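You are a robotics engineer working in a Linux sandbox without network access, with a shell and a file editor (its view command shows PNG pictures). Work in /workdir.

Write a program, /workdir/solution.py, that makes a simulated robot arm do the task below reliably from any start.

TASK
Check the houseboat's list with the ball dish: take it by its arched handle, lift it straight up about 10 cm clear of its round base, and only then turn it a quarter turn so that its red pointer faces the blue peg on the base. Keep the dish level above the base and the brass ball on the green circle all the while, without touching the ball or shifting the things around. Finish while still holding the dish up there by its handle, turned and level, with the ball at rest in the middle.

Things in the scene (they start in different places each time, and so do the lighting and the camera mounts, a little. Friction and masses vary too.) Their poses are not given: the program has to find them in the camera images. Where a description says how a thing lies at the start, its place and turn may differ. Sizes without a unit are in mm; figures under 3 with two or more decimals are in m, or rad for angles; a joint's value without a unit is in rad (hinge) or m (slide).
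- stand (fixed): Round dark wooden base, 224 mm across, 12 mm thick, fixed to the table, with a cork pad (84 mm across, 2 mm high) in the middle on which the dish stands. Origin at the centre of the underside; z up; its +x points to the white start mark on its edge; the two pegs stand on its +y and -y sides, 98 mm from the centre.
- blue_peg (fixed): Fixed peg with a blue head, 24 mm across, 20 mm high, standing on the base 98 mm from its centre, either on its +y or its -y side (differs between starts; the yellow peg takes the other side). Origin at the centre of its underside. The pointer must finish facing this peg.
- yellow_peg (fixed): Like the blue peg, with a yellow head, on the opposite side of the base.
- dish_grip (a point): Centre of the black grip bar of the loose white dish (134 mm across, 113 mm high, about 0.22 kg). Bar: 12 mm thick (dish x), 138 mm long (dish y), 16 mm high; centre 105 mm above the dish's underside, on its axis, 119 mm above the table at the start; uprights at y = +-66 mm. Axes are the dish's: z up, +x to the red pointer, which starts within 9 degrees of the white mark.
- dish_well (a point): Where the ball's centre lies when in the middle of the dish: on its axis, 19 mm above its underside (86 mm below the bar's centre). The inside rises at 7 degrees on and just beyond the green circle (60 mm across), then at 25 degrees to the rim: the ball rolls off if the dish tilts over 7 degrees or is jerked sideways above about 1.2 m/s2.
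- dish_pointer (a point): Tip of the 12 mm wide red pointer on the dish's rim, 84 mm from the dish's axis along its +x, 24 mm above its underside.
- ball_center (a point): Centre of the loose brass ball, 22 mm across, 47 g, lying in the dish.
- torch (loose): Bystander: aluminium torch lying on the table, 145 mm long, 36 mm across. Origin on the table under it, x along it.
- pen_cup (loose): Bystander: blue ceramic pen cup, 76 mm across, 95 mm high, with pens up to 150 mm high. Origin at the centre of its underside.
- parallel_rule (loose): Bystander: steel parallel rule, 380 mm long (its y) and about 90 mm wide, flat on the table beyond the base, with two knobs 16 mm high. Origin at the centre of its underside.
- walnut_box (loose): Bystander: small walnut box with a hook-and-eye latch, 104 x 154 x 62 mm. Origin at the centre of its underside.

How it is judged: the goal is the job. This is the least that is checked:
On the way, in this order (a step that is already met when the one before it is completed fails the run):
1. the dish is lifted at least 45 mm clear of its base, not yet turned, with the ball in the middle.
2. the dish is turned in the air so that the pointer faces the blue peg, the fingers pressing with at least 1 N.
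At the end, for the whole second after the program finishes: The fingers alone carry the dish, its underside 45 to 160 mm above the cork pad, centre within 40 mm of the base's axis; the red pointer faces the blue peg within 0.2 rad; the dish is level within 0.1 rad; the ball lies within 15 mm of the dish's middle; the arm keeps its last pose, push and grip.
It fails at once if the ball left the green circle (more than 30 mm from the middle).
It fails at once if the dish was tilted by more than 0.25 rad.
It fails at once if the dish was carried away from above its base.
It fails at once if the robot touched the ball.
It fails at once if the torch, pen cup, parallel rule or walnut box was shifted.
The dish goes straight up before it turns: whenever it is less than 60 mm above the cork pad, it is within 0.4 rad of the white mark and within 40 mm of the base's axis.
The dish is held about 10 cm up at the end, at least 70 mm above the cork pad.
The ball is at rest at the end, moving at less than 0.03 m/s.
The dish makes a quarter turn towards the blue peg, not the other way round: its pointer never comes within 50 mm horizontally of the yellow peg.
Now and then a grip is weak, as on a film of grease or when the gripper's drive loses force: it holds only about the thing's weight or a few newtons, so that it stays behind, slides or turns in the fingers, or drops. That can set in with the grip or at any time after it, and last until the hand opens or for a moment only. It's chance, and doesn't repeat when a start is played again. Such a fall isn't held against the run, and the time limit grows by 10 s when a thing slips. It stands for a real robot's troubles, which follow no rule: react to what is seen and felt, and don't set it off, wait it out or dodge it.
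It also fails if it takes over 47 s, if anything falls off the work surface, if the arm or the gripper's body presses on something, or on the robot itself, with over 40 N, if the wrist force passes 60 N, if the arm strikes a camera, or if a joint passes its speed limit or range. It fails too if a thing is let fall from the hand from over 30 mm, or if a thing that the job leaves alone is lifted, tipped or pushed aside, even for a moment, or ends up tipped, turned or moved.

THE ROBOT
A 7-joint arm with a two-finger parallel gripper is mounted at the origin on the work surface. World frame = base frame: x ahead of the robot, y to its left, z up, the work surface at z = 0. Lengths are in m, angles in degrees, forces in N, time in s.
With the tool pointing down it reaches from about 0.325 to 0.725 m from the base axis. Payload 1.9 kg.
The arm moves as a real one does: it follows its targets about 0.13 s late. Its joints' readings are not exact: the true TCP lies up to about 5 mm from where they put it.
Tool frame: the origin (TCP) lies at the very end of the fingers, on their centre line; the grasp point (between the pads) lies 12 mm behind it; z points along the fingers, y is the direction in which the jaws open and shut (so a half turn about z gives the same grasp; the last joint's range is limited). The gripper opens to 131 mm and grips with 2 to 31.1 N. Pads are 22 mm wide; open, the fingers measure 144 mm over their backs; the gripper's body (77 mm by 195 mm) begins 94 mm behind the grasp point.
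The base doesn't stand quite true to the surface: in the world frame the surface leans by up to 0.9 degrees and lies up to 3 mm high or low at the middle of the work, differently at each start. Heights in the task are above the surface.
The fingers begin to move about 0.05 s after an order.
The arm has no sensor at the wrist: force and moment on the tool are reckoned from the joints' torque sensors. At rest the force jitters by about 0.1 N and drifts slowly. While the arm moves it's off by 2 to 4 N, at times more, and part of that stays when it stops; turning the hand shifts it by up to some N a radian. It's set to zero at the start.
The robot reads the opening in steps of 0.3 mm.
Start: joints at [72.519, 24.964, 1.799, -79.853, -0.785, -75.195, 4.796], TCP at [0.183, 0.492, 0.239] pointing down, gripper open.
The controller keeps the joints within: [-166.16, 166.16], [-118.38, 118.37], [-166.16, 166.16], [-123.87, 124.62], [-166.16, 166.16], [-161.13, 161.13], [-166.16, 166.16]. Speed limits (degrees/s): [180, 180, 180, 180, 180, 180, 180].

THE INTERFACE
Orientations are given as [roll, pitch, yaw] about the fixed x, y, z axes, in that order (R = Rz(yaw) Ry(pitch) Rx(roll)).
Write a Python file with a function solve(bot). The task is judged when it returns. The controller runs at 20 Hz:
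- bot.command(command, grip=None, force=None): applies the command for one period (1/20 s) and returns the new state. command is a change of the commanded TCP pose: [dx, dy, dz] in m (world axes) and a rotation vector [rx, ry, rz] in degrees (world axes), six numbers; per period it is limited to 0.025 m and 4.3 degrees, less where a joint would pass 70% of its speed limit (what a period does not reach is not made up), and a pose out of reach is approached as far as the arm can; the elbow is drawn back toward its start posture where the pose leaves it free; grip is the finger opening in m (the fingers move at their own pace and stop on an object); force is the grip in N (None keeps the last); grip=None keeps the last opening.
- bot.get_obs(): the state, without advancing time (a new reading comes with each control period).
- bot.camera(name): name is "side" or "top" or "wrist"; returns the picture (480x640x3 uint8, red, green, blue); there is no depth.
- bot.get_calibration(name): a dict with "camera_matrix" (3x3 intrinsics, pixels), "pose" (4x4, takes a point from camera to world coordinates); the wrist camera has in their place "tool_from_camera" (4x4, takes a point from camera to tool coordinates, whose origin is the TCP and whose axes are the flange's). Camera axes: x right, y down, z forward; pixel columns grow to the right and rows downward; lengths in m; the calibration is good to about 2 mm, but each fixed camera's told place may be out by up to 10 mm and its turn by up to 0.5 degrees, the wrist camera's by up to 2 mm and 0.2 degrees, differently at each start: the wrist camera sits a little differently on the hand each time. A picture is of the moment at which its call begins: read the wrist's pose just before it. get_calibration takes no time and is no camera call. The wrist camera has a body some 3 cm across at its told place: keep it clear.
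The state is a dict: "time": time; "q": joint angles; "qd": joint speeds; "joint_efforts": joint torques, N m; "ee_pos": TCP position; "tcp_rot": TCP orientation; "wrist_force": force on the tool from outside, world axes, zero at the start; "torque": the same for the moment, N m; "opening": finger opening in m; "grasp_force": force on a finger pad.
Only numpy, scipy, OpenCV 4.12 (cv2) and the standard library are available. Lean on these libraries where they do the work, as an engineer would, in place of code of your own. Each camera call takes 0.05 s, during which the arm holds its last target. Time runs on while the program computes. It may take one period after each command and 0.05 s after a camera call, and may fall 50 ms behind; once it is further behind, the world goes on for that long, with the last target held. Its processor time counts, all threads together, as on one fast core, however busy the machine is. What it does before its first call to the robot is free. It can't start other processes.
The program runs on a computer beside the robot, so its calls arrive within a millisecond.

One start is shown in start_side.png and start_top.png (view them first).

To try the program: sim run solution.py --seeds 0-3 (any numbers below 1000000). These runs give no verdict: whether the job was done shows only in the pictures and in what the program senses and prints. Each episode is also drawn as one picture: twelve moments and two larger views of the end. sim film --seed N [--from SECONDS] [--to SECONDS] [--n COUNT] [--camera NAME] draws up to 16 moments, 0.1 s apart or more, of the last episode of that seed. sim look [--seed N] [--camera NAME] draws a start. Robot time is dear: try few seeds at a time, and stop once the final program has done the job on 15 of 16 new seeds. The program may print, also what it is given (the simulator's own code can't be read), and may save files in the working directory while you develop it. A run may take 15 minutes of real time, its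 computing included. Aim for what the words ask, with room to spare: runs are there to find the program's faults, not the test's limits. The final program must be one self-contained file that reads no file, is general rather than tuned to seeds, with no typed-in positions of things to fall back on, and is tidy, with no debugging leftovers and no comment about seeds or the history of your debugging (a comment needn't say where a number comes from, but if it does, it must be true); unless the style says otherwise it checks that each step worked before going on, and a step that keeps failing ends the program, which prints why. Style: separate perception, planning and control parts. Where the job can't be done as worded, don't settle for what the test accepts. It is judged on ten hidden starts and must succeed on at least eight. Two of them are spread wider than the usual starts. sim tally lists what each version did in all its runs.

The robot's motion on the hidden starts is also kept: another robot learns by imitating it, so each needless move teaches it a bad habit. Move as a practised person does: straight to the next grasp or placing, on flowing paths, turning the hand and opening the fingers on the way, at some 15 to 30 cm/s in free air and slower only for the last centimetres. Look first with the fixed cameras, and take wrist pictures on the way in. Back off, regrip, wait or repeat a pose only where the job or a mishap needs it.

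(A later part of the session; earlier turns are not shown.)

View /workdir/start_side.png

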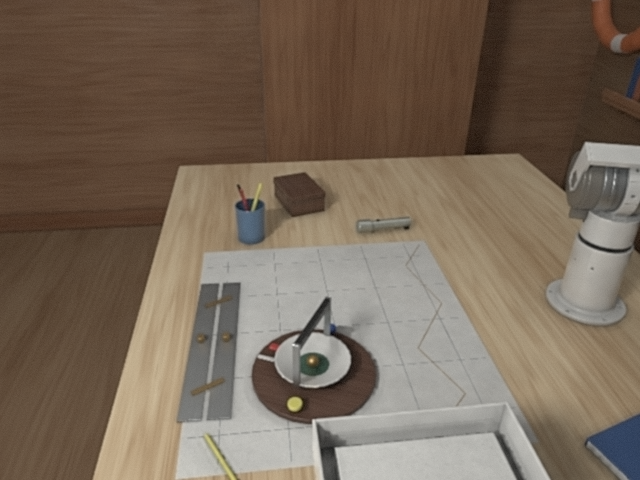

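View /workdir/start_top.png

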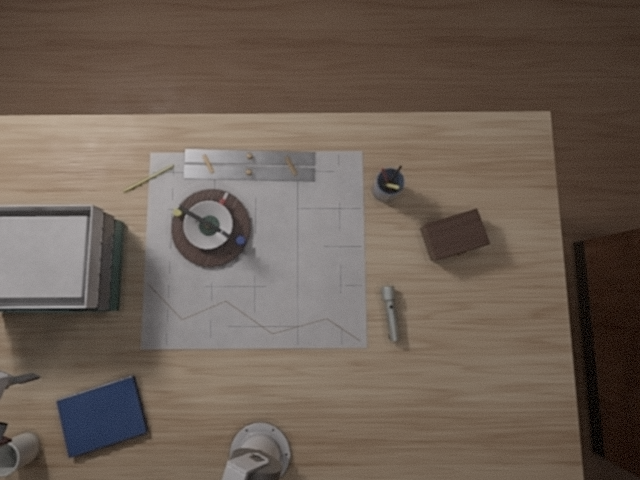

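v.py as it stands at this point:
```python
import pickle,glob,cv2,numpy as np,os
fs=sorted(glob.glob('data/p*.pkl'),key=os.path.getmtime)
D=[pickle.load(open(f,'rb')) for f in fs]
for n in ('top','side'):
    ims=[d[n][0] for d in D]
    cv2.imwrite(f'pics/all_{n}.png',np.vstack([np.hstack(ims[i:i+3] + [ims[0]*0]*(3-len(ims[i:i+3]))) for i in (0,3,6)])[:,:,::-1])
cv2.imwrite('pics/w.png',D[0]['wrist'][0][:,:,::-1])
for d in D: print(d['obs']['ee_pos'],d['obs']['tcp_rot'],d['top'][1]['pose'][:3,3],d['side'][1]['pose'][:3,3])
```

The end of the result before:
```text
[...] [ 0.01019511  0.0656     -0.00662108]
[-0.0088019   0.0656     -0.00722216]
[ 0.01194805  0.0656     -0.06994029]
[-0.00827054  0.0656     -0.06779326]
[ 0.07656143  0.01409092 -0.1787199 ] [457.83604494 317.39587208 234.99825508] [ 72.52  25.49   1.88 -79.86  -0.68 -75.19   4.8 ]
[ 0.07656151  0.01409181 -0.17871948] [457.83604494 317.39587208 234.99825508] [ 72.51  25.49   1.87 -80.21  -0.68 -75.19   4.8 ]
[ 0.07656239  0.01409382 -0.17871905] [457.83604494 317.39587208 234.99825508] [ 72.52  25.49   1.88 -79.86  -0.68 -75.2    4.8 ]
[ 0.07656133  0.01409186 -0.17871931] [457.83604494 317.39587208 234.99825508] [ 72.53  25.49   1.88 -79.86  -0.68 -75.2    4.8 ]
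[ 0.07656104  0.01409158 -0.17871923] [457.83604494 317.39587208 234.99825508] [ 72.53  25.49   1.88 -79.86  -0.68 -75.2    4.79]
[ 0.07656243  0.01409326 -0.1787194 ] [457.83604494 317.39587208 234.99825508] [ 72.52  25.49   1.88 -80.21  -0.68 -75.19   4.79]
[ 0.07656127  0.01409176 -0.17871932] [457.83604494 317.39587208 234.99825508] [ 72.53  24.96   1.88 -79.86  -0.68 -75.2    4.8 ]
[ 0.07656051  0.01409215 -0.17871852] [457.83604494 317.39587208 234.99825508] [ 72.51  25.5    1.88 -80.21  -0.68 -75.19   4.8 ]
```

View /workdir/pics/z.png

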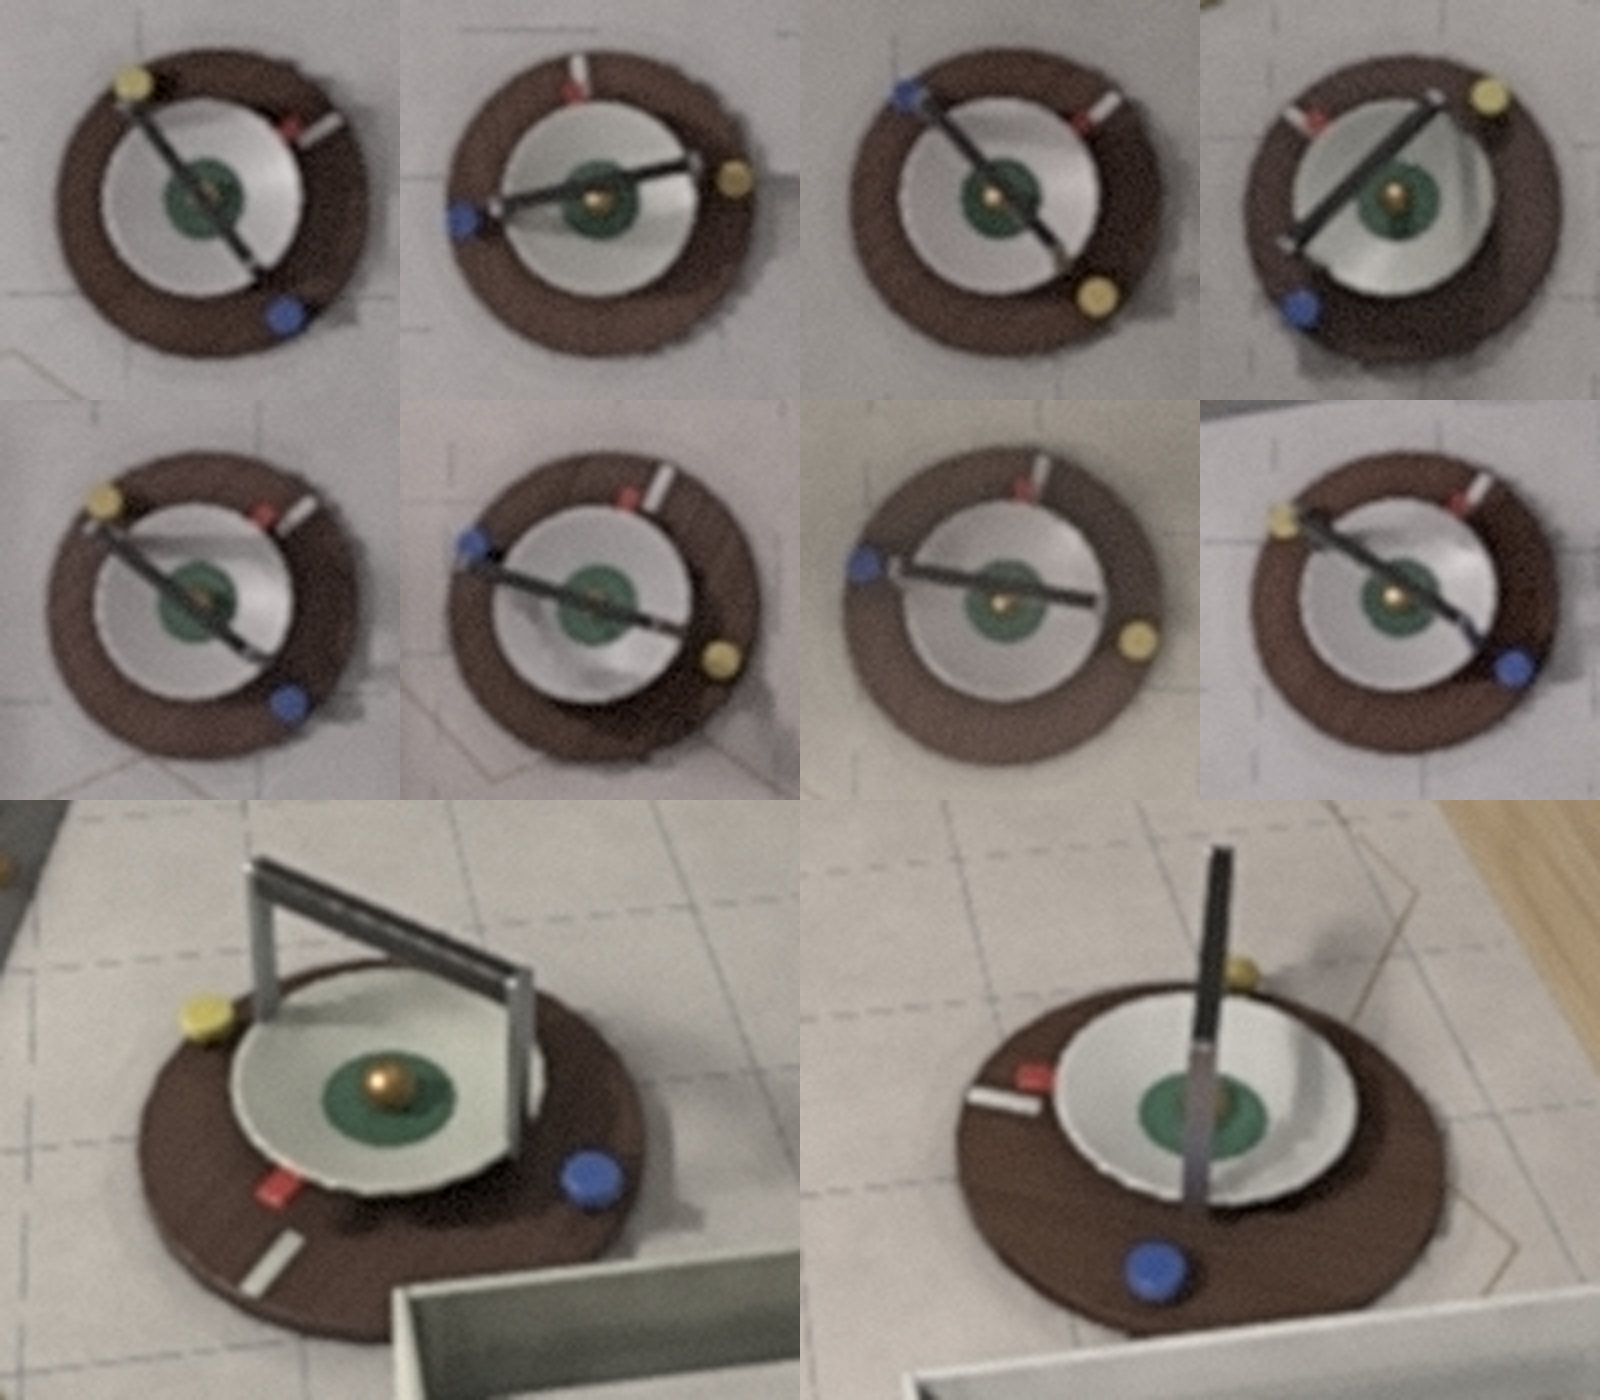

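```bash
cd /workdir; cat > coarse.py <<'E'
import numpy as np, cv2
from scipy.spatial.transform import Rotation as Rot
def project(K,T,p):
    c=(np.asarray(p)-T[:3,3])@T[:3,:3]
    return c[...,:2]/c[...,2:]*K[[0,1],[0,1]]+K[:2,2]
def sample(im,uv):
    uv=uv.astype(np.float32)
    return cv2.remap(im,uv[...,0],uv[...,1],cv2.INTER_LINEAR,borderMode=cv2.BORDER_REPLICATE).astype(np.float32)
def coarse(im,cal):
    K,T=cal['camera_matrix'],cal['pose']
    s=.002
    X,Y=np.meshgrid(np.arange(.15,.95,s),np.arange(-.55,.55,s),indexing='ij')
    g=sample(cv2.cvtColor(im,cv2.COLOR_RGB2GRAY),project(K,T,np.dstack([X,Y,X*0+.025])))
    r=np.hypot(*np.mgrid[-62:63,-62:63])*s
    t=(((r>.03)&(r<.067))|(r>.112)).astype(np.float32)
    m=cv2.matchTemplate(g,t,cv2.TM_CCOEFF_NORMED)
    i,j=np.unravel_index(m.argmax(),m.shape)
    c=np.array([X[i+62,j+62],Y[i+62,j+62]])
    a=np.radians(np.arange(360))
    def ring(rs,z):
        p=np.dstack([c[0]+np.outer(rs,np.cos(a)),c[1]+np.outer(rs,np.sin(a)),np.full((len(rs),360),z)])
        return sample(im,project(K,T,p)).mean(0)
    from scipy.ndimage import gaussian_filter1d as G
    q=G(ring(np.linspace(.09,.106,5),.032),3,axis=0,mode='wrap');q-=np.median(q,0)
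    b=q[:,2]-q[:,:2].mean(1)
    k=(b-np.roll(b,180)).argmax()
    q=G(ring(np.linspace(.07,.082,5),.038),2,axis=0,mode='wrap');q-=np.median(q,0)
    red=q[:,0]-q[:,1:].mean(1)
    return c,m.max(),k,b[k],b[(k+180)%360],red.argmax(),red.max()
if __name__=='__main__':
    import pickle,glob,os
    for f in sorted(glob.glob('data/p*.pkl'),key=os.path.getmtime): print(coarse(*pickle.load(open(f,'rb'))['top']))
E
python3 coarse.py
(sed '/^if __name__/,$d' coarse.py; cat <<'E'
import pickle
def solve(bot):
    c,_,k,_,_,th,_=coarse(bot.camera('top'),bot.get_calibration('top'))
    th=(th+180)%360-180; side=np.sign((k-th+180)%360-180)
    o=bot.get_obs(); p0=o['ee_pos']; y0=o['tcp_rot'][2]
    yg=th+90 if side<0 else th-90
    log=[];pics=[]
    p=p0.copy(); y=y0
    def go(p1,y1,T,every=0):
        nonlocal p,y
        a,b=p.copy(),y; n=int(T*20)
        for i in range(1,n+1):
            u=i/n;s=u**3*(10-15*u+6*u*u)
            pn=a+(p1-a)*s;yn=b+(y1-b)*s
            o=bot.command([*(pn-p),0,0,yn-y]);p,y=pn,yn;log.append((p,y,o))
            if every and i%every==0: pics.append((o,bot.camera('wrist')))
    go(np.array([*c,.24]),yg,4,10)
    go(p,y,.5,10)
    go(np.array([*c,.10]),yg,1.5,5)
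    go(p,y,.5,10)
    for g in (.1,.08,.06):
        for i in range(6): o=bot.command([0]*6,grip=g);log.append((p,y,o))
    pics.append((o,bot.camera('wrist')))
    pickle.dump((log,pics,bot.get_calibration('wrist'),c,th,side),open(f'/workdir/data/a{int(th)}.pkl','wb'))
E
) > probe2.py; sim run probe2.py --seeds 0-1; ls data pics
```

```text
(array([ 0.51 , -0.036]), np.float32(0.8300362), np.int64(214), np.float32(49.016155), np.float32(-28.342537), np.int64(311), np.float32(22.016287))
(array([ 0.532, -0.14 ]), np.float32(0.85689443), np.int64(100), np.float32(45.359375), np.float32(-19.36644), np.int64(16), np.float32(22.535696))
(array([ 0.59, -0.06]), np.float32(0.823183), np.int64(43), np.float32(34.63893), np.float32(-30.870895), np.int64(314), np.float32(16.904484))
(array([0.602, 0.168]), np.float32(0.7433282), np.int64(141), np.float32(46.09291), np.float32(-33.425713), np.int64(45), np.float32(26.24267))
(array([0.5  , 0.058]), np.float32(0.80606645), np.int64(222), np.float32(42.80545), np.float32(-28.69471), np.int64(323), np.float32(27.126854))
(array([0.474, 0.142]), np.float32(0.80413723), np.int64(65), np.float32(42.61927), np.float32(-26.132423), np.int64(343), np.float32(30.389923))
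(array([ 0.496, -0.084]), np.float32(0.8620643), np.int64(76), np.float32(34.166744), np.float32(-28.586014), np.int64(352), np.float32(20.53572))
(array([0.616, 0.034]), np.float32(0.83682317), np.int64(240), np.float32(56.259743), np.float32(-18.817131), np.int64(332), np.float32(21.809114))
seed 0: ran (9.6 s)
  peaks (forces smoothed over 0.04 s; joint_speed as a share of its limit): {'wrist_N': 1.4, 'joint_speed': 0.19}
seed 1: ran (9.6 s)
  peaks (forces smoothed over 0.04 s; joint_speed as a share of its limit): {'wrist_N': 1.25, 'joint_speed': 0.14}
seed 0 drawn, picture: /workdir/pics/film_10_0.png
seed 1 drawn, picture: /workdir/pics/film_10_1.png
2 run
data:
a-50.pkl
a45.pkl
p0.pkl
p351274.pkl
p374131.pkl
p382305.pkl
p385034.pkl
p387156.pkl
p391168.pkl
p404493.pkl

pics:
all_side.png
all_top.png
film_10_0.png
film_10_1.png
look_1.png
look_2.png
look_3.png
w.png
z.png
```

```bash
cd /workdir; cat > v3.py <<'E'
import pickle,cv2,numpy as np
np.set_printoptions(precision=4,suppress=True,linewidth=200)
rows=[]
for f in ('a-50','a45'):
    log,pics,cal,c,th,side=pickle.load(open(f'data/{f}.pkl','rb'))
    print(len(pics),c,th,side)
    for p,y,o in log[::5]: print(round(o['time'],2),(o['ee_pos']-p)*1e3,round(y,1),o['tcp_rot'].round(2),o['q'].round(1),o['wrist_force'].round(1),o['opening'])
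    print([o['opening'] for _,_,o in log[-18:]])
    rows+= [np.hstack([pics[i][1] for i in s]) for s in ((4,5,8),(11,12,16))]
cv2.imwrite('pics/z.png',np.vstack(rows)[:,:,::-1])
E
python3 v3.py
```

View /workdir/pics/z.png

```text
17 [ 0.51  -0.036] -50 -1
0.1 [-0.0723  0.0023 -0.0809] 69.6 [-179.89    0.54   69.6 ] [ 72.5  25.5   1.9 -79.9  -0.7 -75.2   4.8] [ 0.5 -0.3  0. ] 0.131246
0.35 [-1.1811  1.8977  0.5467] 69.5 [-179.89    0.46   69.61] [ 72.5  25.4   1.9 -79.9  -0.7 -75.2   4.8] [-1.2 -1.  -0.3] 0.131246
0.65 [-0.9208  3.684   4.4615] 69.0 [179.97   0.06  69.14] [ 72.1  24.4   1.4 -80.8  -0.6 -74.9   4.4] [-0.4  1.   0.7] 0.131246
0.9 [-5.1984 10.468   4.7624] 67.9 [179.99  -0.    68.44] [ 71.3  23.4   0.6 -82.3  -0.3 -74.3   3.5] [-0.4  2.1 -1.3] 0.131246
1.2 [-4.7801 10.5996  5.4125] 66.1 [179.92  -0.01  66.6 ] [ 69.2  21.1  -1.1 -85.7   0.3 -73.2   1.5] [ 0.7  0.7 -1.2] 0.131246
1.45 [-11.6714  21.4408   4.952 ] 63.7 [179.97  -0.03  64.91] [ 66.9  19.   -2.9 -88.7   1.  -72.2  -1. ] [-0.8  0.7 -1.5] 0.131246
1.75 [-8.3646 16.5776  5.4697] 60.8 [179.88  -0.01  61.57] [ 62.2  16.2  -6.  -92.7   1.6 -71.1  -5.7] [-0.3  0.5 -2.3] 0.131246
2.0 [-16.5388  29.4596   4.9223] 57.6 [-179.99   -0.06   59.2 ] [ 57.6  14.7  -8.4 -94.9   2.3 -70.5 -10.5] [-1.7  1.9 -2.2] 0.131246
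2.3 [-10.5826  19.5602   5.1543] 54.1 [179.87  -0.01  55.01] [ 49.6  13.9 -12.  -96.1   2.9 -70.3 -18. ] [ 0.8  0.2 -1. ] 0.131246
2.55 [-17.1605  30.0431   5.1833] 50.7 [-179.99   -0.15   52.37] [ 42.8  14.5 -13.9 -95.4   3.7 -70.4 -24.3] [ 1.5  0.4 -0.6] 0.131246
2.85 [-9.9448 17.1418  4.7834] 47.5 [179.87  -0.02  48.34] [ 32.8  17.  -15.5 -92.5   4.6 -71.1 -31.9] [ 1.8 -2.2 -0.9] 0.131246
3.1 [-13.1986  23.4015   4.8589] 44.8 [180.    -0.09  46.09] [ 26.   19.2 -15.6 -89.4   5.4 -72.  -36.5] [ 1.4  0.3 -0.5] 0.131246
3.4 [-6.4443 10.2981  4.289 ] 42.7 [179.91   0.05  43.12] [ 18.   22.4 -15.  -85.    5.8 -73.3 -40.7] [ 0.1 -0.2 -0.5] 0.131246
3.65 [-6.5864 12.1728  4.4681] 41.2 [-179.95   -0.03   41.8 ] [ 13.7  24.2 -13.9 -82.2   5.9 -74.4 -42.5] [ 0.7  1.4 -0.9] 0.131246
3.95 [-1.5049  3.8897  4.4579] 40.4 [-179.99    0.02   40.5 ] [  9.7  25.7 -12.5 -79.6   5.5 -75.3 -43.5] [ 0.4 -0.5 -0.5] 0.131246
4.2 [-0.1306  2.1597  4.7798] 40.0 [-179.99    0.01   40.13] [  8.   26.1 -11.4 -78.7   5.2 -75.6 -43.6] [ 1.1  1.  -0.5] 0.131246
4.5 [1.5994 0.246  4.5346] 40.0 [-179.98    0.02   40.  ] [  6.9  26.1 -10.1 -78.6   4.6 -75.7 -43.3] [ 1.4 -0.8 -0.6] 0.131246
4.75 [1.2084 0.0724 4.886 ] 40.0 [-179.98    0.02   39.97] [  6.3  25.8  -9.3 -78.8   4.1 -75.7 -43. ] [ 0.8 -0.6 -0.6] 0.131246
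5.05 [ 1.2309 -0.0683  4.98  ] 40.0 [-179.99    0.     39.96] [  5.7  25.5  -8.2 -79.1   3.6 -75.6 -42.6] [ 0.8 -0.6 -0.9] 0.131246
5.35 [ 1.1395 -0.0196  9.2715] 40.0 [-179.99   -0.     39.96] [  5.2  25.4  -7.4 -79.8   3.3 -75.  -42.4] [ 1.1  0.1 -0. ] 0.131246
5.65 [ 0.7466  0.1389 15.6825] 40.0 [-179.91    0.07   39.96] [  4.8  26.2  -6.8 -82.3   3.2 -71.8 -42.3] [ 1.2 -1.4  0.1] 0.131246
5.95 [ 0.6707 -0.1674 18.7275] 40.0 [-179.92    0.15   39.96] [  4.6  28.   -6.4 -86.1   3.2 -66.2 -42.4] [ 2.3 -0.5 -1. ] 0.131246
6.25 [ 0.7605 -0.0687 15.9399] 40.0 [-179.91    0.14   39.97] [  4.2  30.5  -5.9 -89.6   3.4 -60.3 -42.5] [ 1.5  0.5 -0.6] 0.131246
6.55 [0.8858 0.0634 9.3037] 40.0 [-179.93    0.07   39.97] [  3.9  32.2  -5.4 -91.6   3.4 -56.4 -42.5] [ 0.9 -0.5 -0.3] 0.131246
6.85 [ 1.4177 -0.0198  5.3405] 40.0 [179.99  -0.02  39.96] [  3.6  32.6  -4.9 -92.2   3.2 -55.4 -42.4] [ 0.6 -0.1 -0.9] 0.131246
7.1 [ 1.2103 -0.0517  4.4828] 40.0 [-179.97    0.03   39.96] [  3.4  32.6  -4.6 -92.3   3.  -55.3 -42.2] [ 0.3  0.1 -0.2] 0.131246
7.4 [ 1.2415 -0.0778  4.7636] 40.0 [-179.99    0.01   39.96] [  3.1  32.5  -4.2 -92.4   2.8 -55.3 -42. ] [ 1.9 -0.7 -0.7] 0.131246
7.65 [ 1.2741 -0.063   4.8664] 40.0 [-180.      0.     39.96] [  2.9  32.4  -3.9 -92.5   2.6 -55.3 -41.8] [ 2.8 -0.5 -1. ] 0.101106
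7.9 [ 1.2852 -0.078   4.8908] 40.0 [180.    -0.    39.96] [  2.7  32.3  -3.7 -92.5   2.4 -55.2 -41.7] [ 3.  -0.2 -1.1] 0.08083
8.15 [ 1.2847 -0.0684  4.8992] 40.0 [180.    -0.    39.96] [  2.5  32.2  -3.4 -92.6   2.2 -55.2 -41.5] [ 3.1 -0.1 -1.1] 0.062472
[0.131246, 0.126588, 0.11782, 0.107956, 0.10275, 0.101106, 0.100284, 0.09535199999999999, 0.08685799999999999, 0.08247399999999999, 0.08083, 0.08028199999999999, 0.080008, 0.07535, 0.066856, 0.062472, 0.060828, 0.06028]
17 [0.602 0.168] 45 1
0.1 [-0.055  -0.0297 -0.0847] 69.6 [-179.89    0.54   69.61] [ 72.5  25.5   1.9 -79.9  -0.7 -75.2   4.8] [0.2 0.  0.1] 0.131246
0.35 [-1.5638  1.0776  0.067 ] 69.2 [-179.89    0.52   69.55] [ 72.5  25.5   1.9 -79.9  -0.7 -75.2   4.8] [ 1.   1.6 -0.7] 0.131246
0.65 [-1.5757  2.3432  4.2175] 67.2 [179.98   0.07  68.01] [ 72.1  24.9   1.3 -80.1  -0.6 -75.1   5.4] [0.5 2.6 0. ] 0.131246
0.9 [-6.991   6.4516  4.6541] 63.0 [180.     0.01  65.2 ] [ 71.3  24.5   0.4 -80.6  -0.2 -74.9   6.6] [-0.1  2.5  1.1] 0.131246
1.2 [-6.6398  6.3251  4.9011] 56.2 [179.92  -0.    58.58] [ 69.4  24.   -1.5 -81.5   0.6 -74.5   9.2] [-0.3  0.7  0.8] 0.131246
1.45 [-15.4633  13.1188   4.7093] 47.0 [179.98  -0.01  51.56] [ 67.2  23.7  -3.4 -82.1   1.4 -74.3  12.1] [-0.9  1.4 -0.2] 0.131246
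1.75 [-11.523    9.4853   5.1725] 35.7 [179.89  -0.06  39.48] [ 62.9  23.7  -6.5 -82.3   2.6 -74.1  16.8] [-1.4 -0.6 -0.8] 0.131246
2.0 [-21.4415  17.8084   4.605 ] 23.0 [-179.99   -0.04   29.19] [ 58.9  24.4  -8.6 -81.5   3.7 -74.3  20.9] [-2.1  0.8  0.8] 0.131246
2.3 [-13.8467  11.3866   4.2411] 9.6 [179.88  -0.07  14.06] [ 52.4  26.3 -11.2 -79.    5.  -75.1  27. ] [-2.9  0.1  0.2] 0.131246
2.55 [-22.3172  18.6219   4.306 ] -3.6 [-179.99    0.01    2.81] [ 47.3  28.4 -12.4 -76.    6.  -76.3  32.1] [-3.3  1.5  0.4] 0.131246
2.85 [-12.6962  10.3386   3.4215] -15.8 [179.88  -0.02 -11.79] [ 40.2  31.9 -13.2 -70.7   7.  -78.2  39.2] [-3.5  0.4  0.2] 0.131246
3.1 [-16.827   13.6532   3.6712] -26.3 [179.9    0.02 -21.44] [ 35.4  34.5 -13.1 -66.3   7.4 -80.1  44.7] [-5.9  2.4  0.1] 0.131246
3.4 [-7.9184  6.2326  2.6633] -34.6 [179.87   0.05 -32.08] [ 29.9  37.9 -12.1 -60.5   7.4 -82.5  51.3] [-5.4  1.7  0.6] 0.131246
3.65 [-8.2232  7.3773  3.9416] -40.4 [179.94   0.03 -37.82] [ 26.8  39.7 -10.9 -56.8   7.  -84.1  55.5] [-7.2  3.5  0.6] 0.131246
3.95 [-1.8977  2.1836  4.2717] -43.6 [179.97   0.   -42.76] [ 23.9  41.2  -9.1 -53.6   6.  -85.6  59.3] [-5.8  3.7  0.2] 0.131246
4.2 [-0.3582  1.2196  4.7159] -44.9 [179.98  -0.   -44.45] [ 22.7  41.6  -7.8 -52.6   5.2 -86.1  60.9] [-6.1  2.3 -0.3] 0.131246
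4.5 [1.5483 0.2288 4.4871] -45.0 [179.99   0.01 -45.02] [ 21.7  41.5  -6.1 -52.5   4.  -86.2  61.9] [-5.9  2.1 -0.6] 0.131246
4.75 [1.3083 0.0121 4.8081] -45.0 [179.98   0.01 -45.05] [ 21.2  41.1  -4.9 -52.8   3.3 -86.2  62.3] [-6.4  3.5 -0.4] 0.131246
5.05 [ 1.3728 -0.1501  4.951 ] -45.0 [180.     0.   -45.06] [ 20.6  40.8  -3.6 -53.2   2.3 -86.1  62.8] [-6.1  3.5  0.5] 0.131246
5.35 [ 1.3314 -0.1404  9.1355] -45.0 [179.99   0.01 -45.06] [ 20.2  40.6  -2.5 -54.1   1.7 -85.4  63.2] [-5.4  2.3  1.2] 0.131246
5.65 [ 1.039  -0.0559 16.335 ] -45.0 [179.98   0.03 -45.05] [ 20.   40.8  -1.9 -57.1   1.3 -82.2  63.4] [-5.7  3.9 -1.3] 0.131246
5.95 [ 0.7116 -0.0062 18.7407] -45.0 [179.88   0.09 -45.05] [ 19.9  41.9  -1.6 -61.5   1.2 -76.7  63.4] [-6.6  3.7 -0.5] 0.131246
6.25 [ 0.7419 -0.0177 15.9038] -45.0 [179.88   0.09 -45.04] [ 19.7  43.6  -1.3 -65.4   1.  -71.2  63.5] [-5.9  3.8 -0. ] 0.131246
6.55 [ 0.8579 -0.0728  9.0602] -45.0 [179.91   0.07 -45.05] [ 19.5  44.8  -0.8 -67.6   0.6 -67.7  63.7] [-4.2  5.3  0.3] 0.131246
6.85 [ 1.4721 -0.0854  5.2475] -45.0 [-179.99   -0.01  -45.05] [ 19.2  45.   -0.3 -68.2   0.2 -66.7  64. ] [-4.7  4.5  0.7] 0.131246
7.1 [ 1.2209 -0.1427  4.1339] -45.0 [179.94   0.03 -45.05] [ 18.9  45.    0.2 -68.4  -0.2 -66.6  64.2] [-3.8  2.4  1. ] 0.131246
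7.4 [ 1.3883 -0.1222  4.7369] -45.0 [179.99   0.   -45.06] [ 18.6  44.8   0.8 -68.6  -0.6 -66.6  64.5] [-5.1  2.2  1. ] 0.131246
7.65 [ 1.3903 -0.0816  4.8189] -45.0 [180.    -0.   -45.05] [ 18.4  44.7   1.2 -68.7  -0.9 -66.6  64.7] [-5.7  2.4  1. ] 0.101106
7.9 [ 1.3897 -0.0968  4.8317] -45.0 [180.    -0.   -45.06] [ 18.2  44.6   1.6 -68.8  -1.2 -66.6  64.9] [-5.4  2.4  1.3] 0.08083
8.15 [ 1.3959 -0.0962  4.8351] -45.0 [-180.     -0.    -45.06] [ 18.   44.5   2.  -68.9  -1.5 -66.5  65.1] [-5.3  2.5  1.6] 0.062472
[0.131246, 0.126588, 0.11782, 0.107956, 0.10275, 0.101106, 0.100284, 0.09535199999999999, 0.08685799999999999, 0.08247399999999999, 0.08083, 0.08028199999999999, 0.080008, 0.07535, 0.066856, 0.062472, 0.060828, 0.06028]
```

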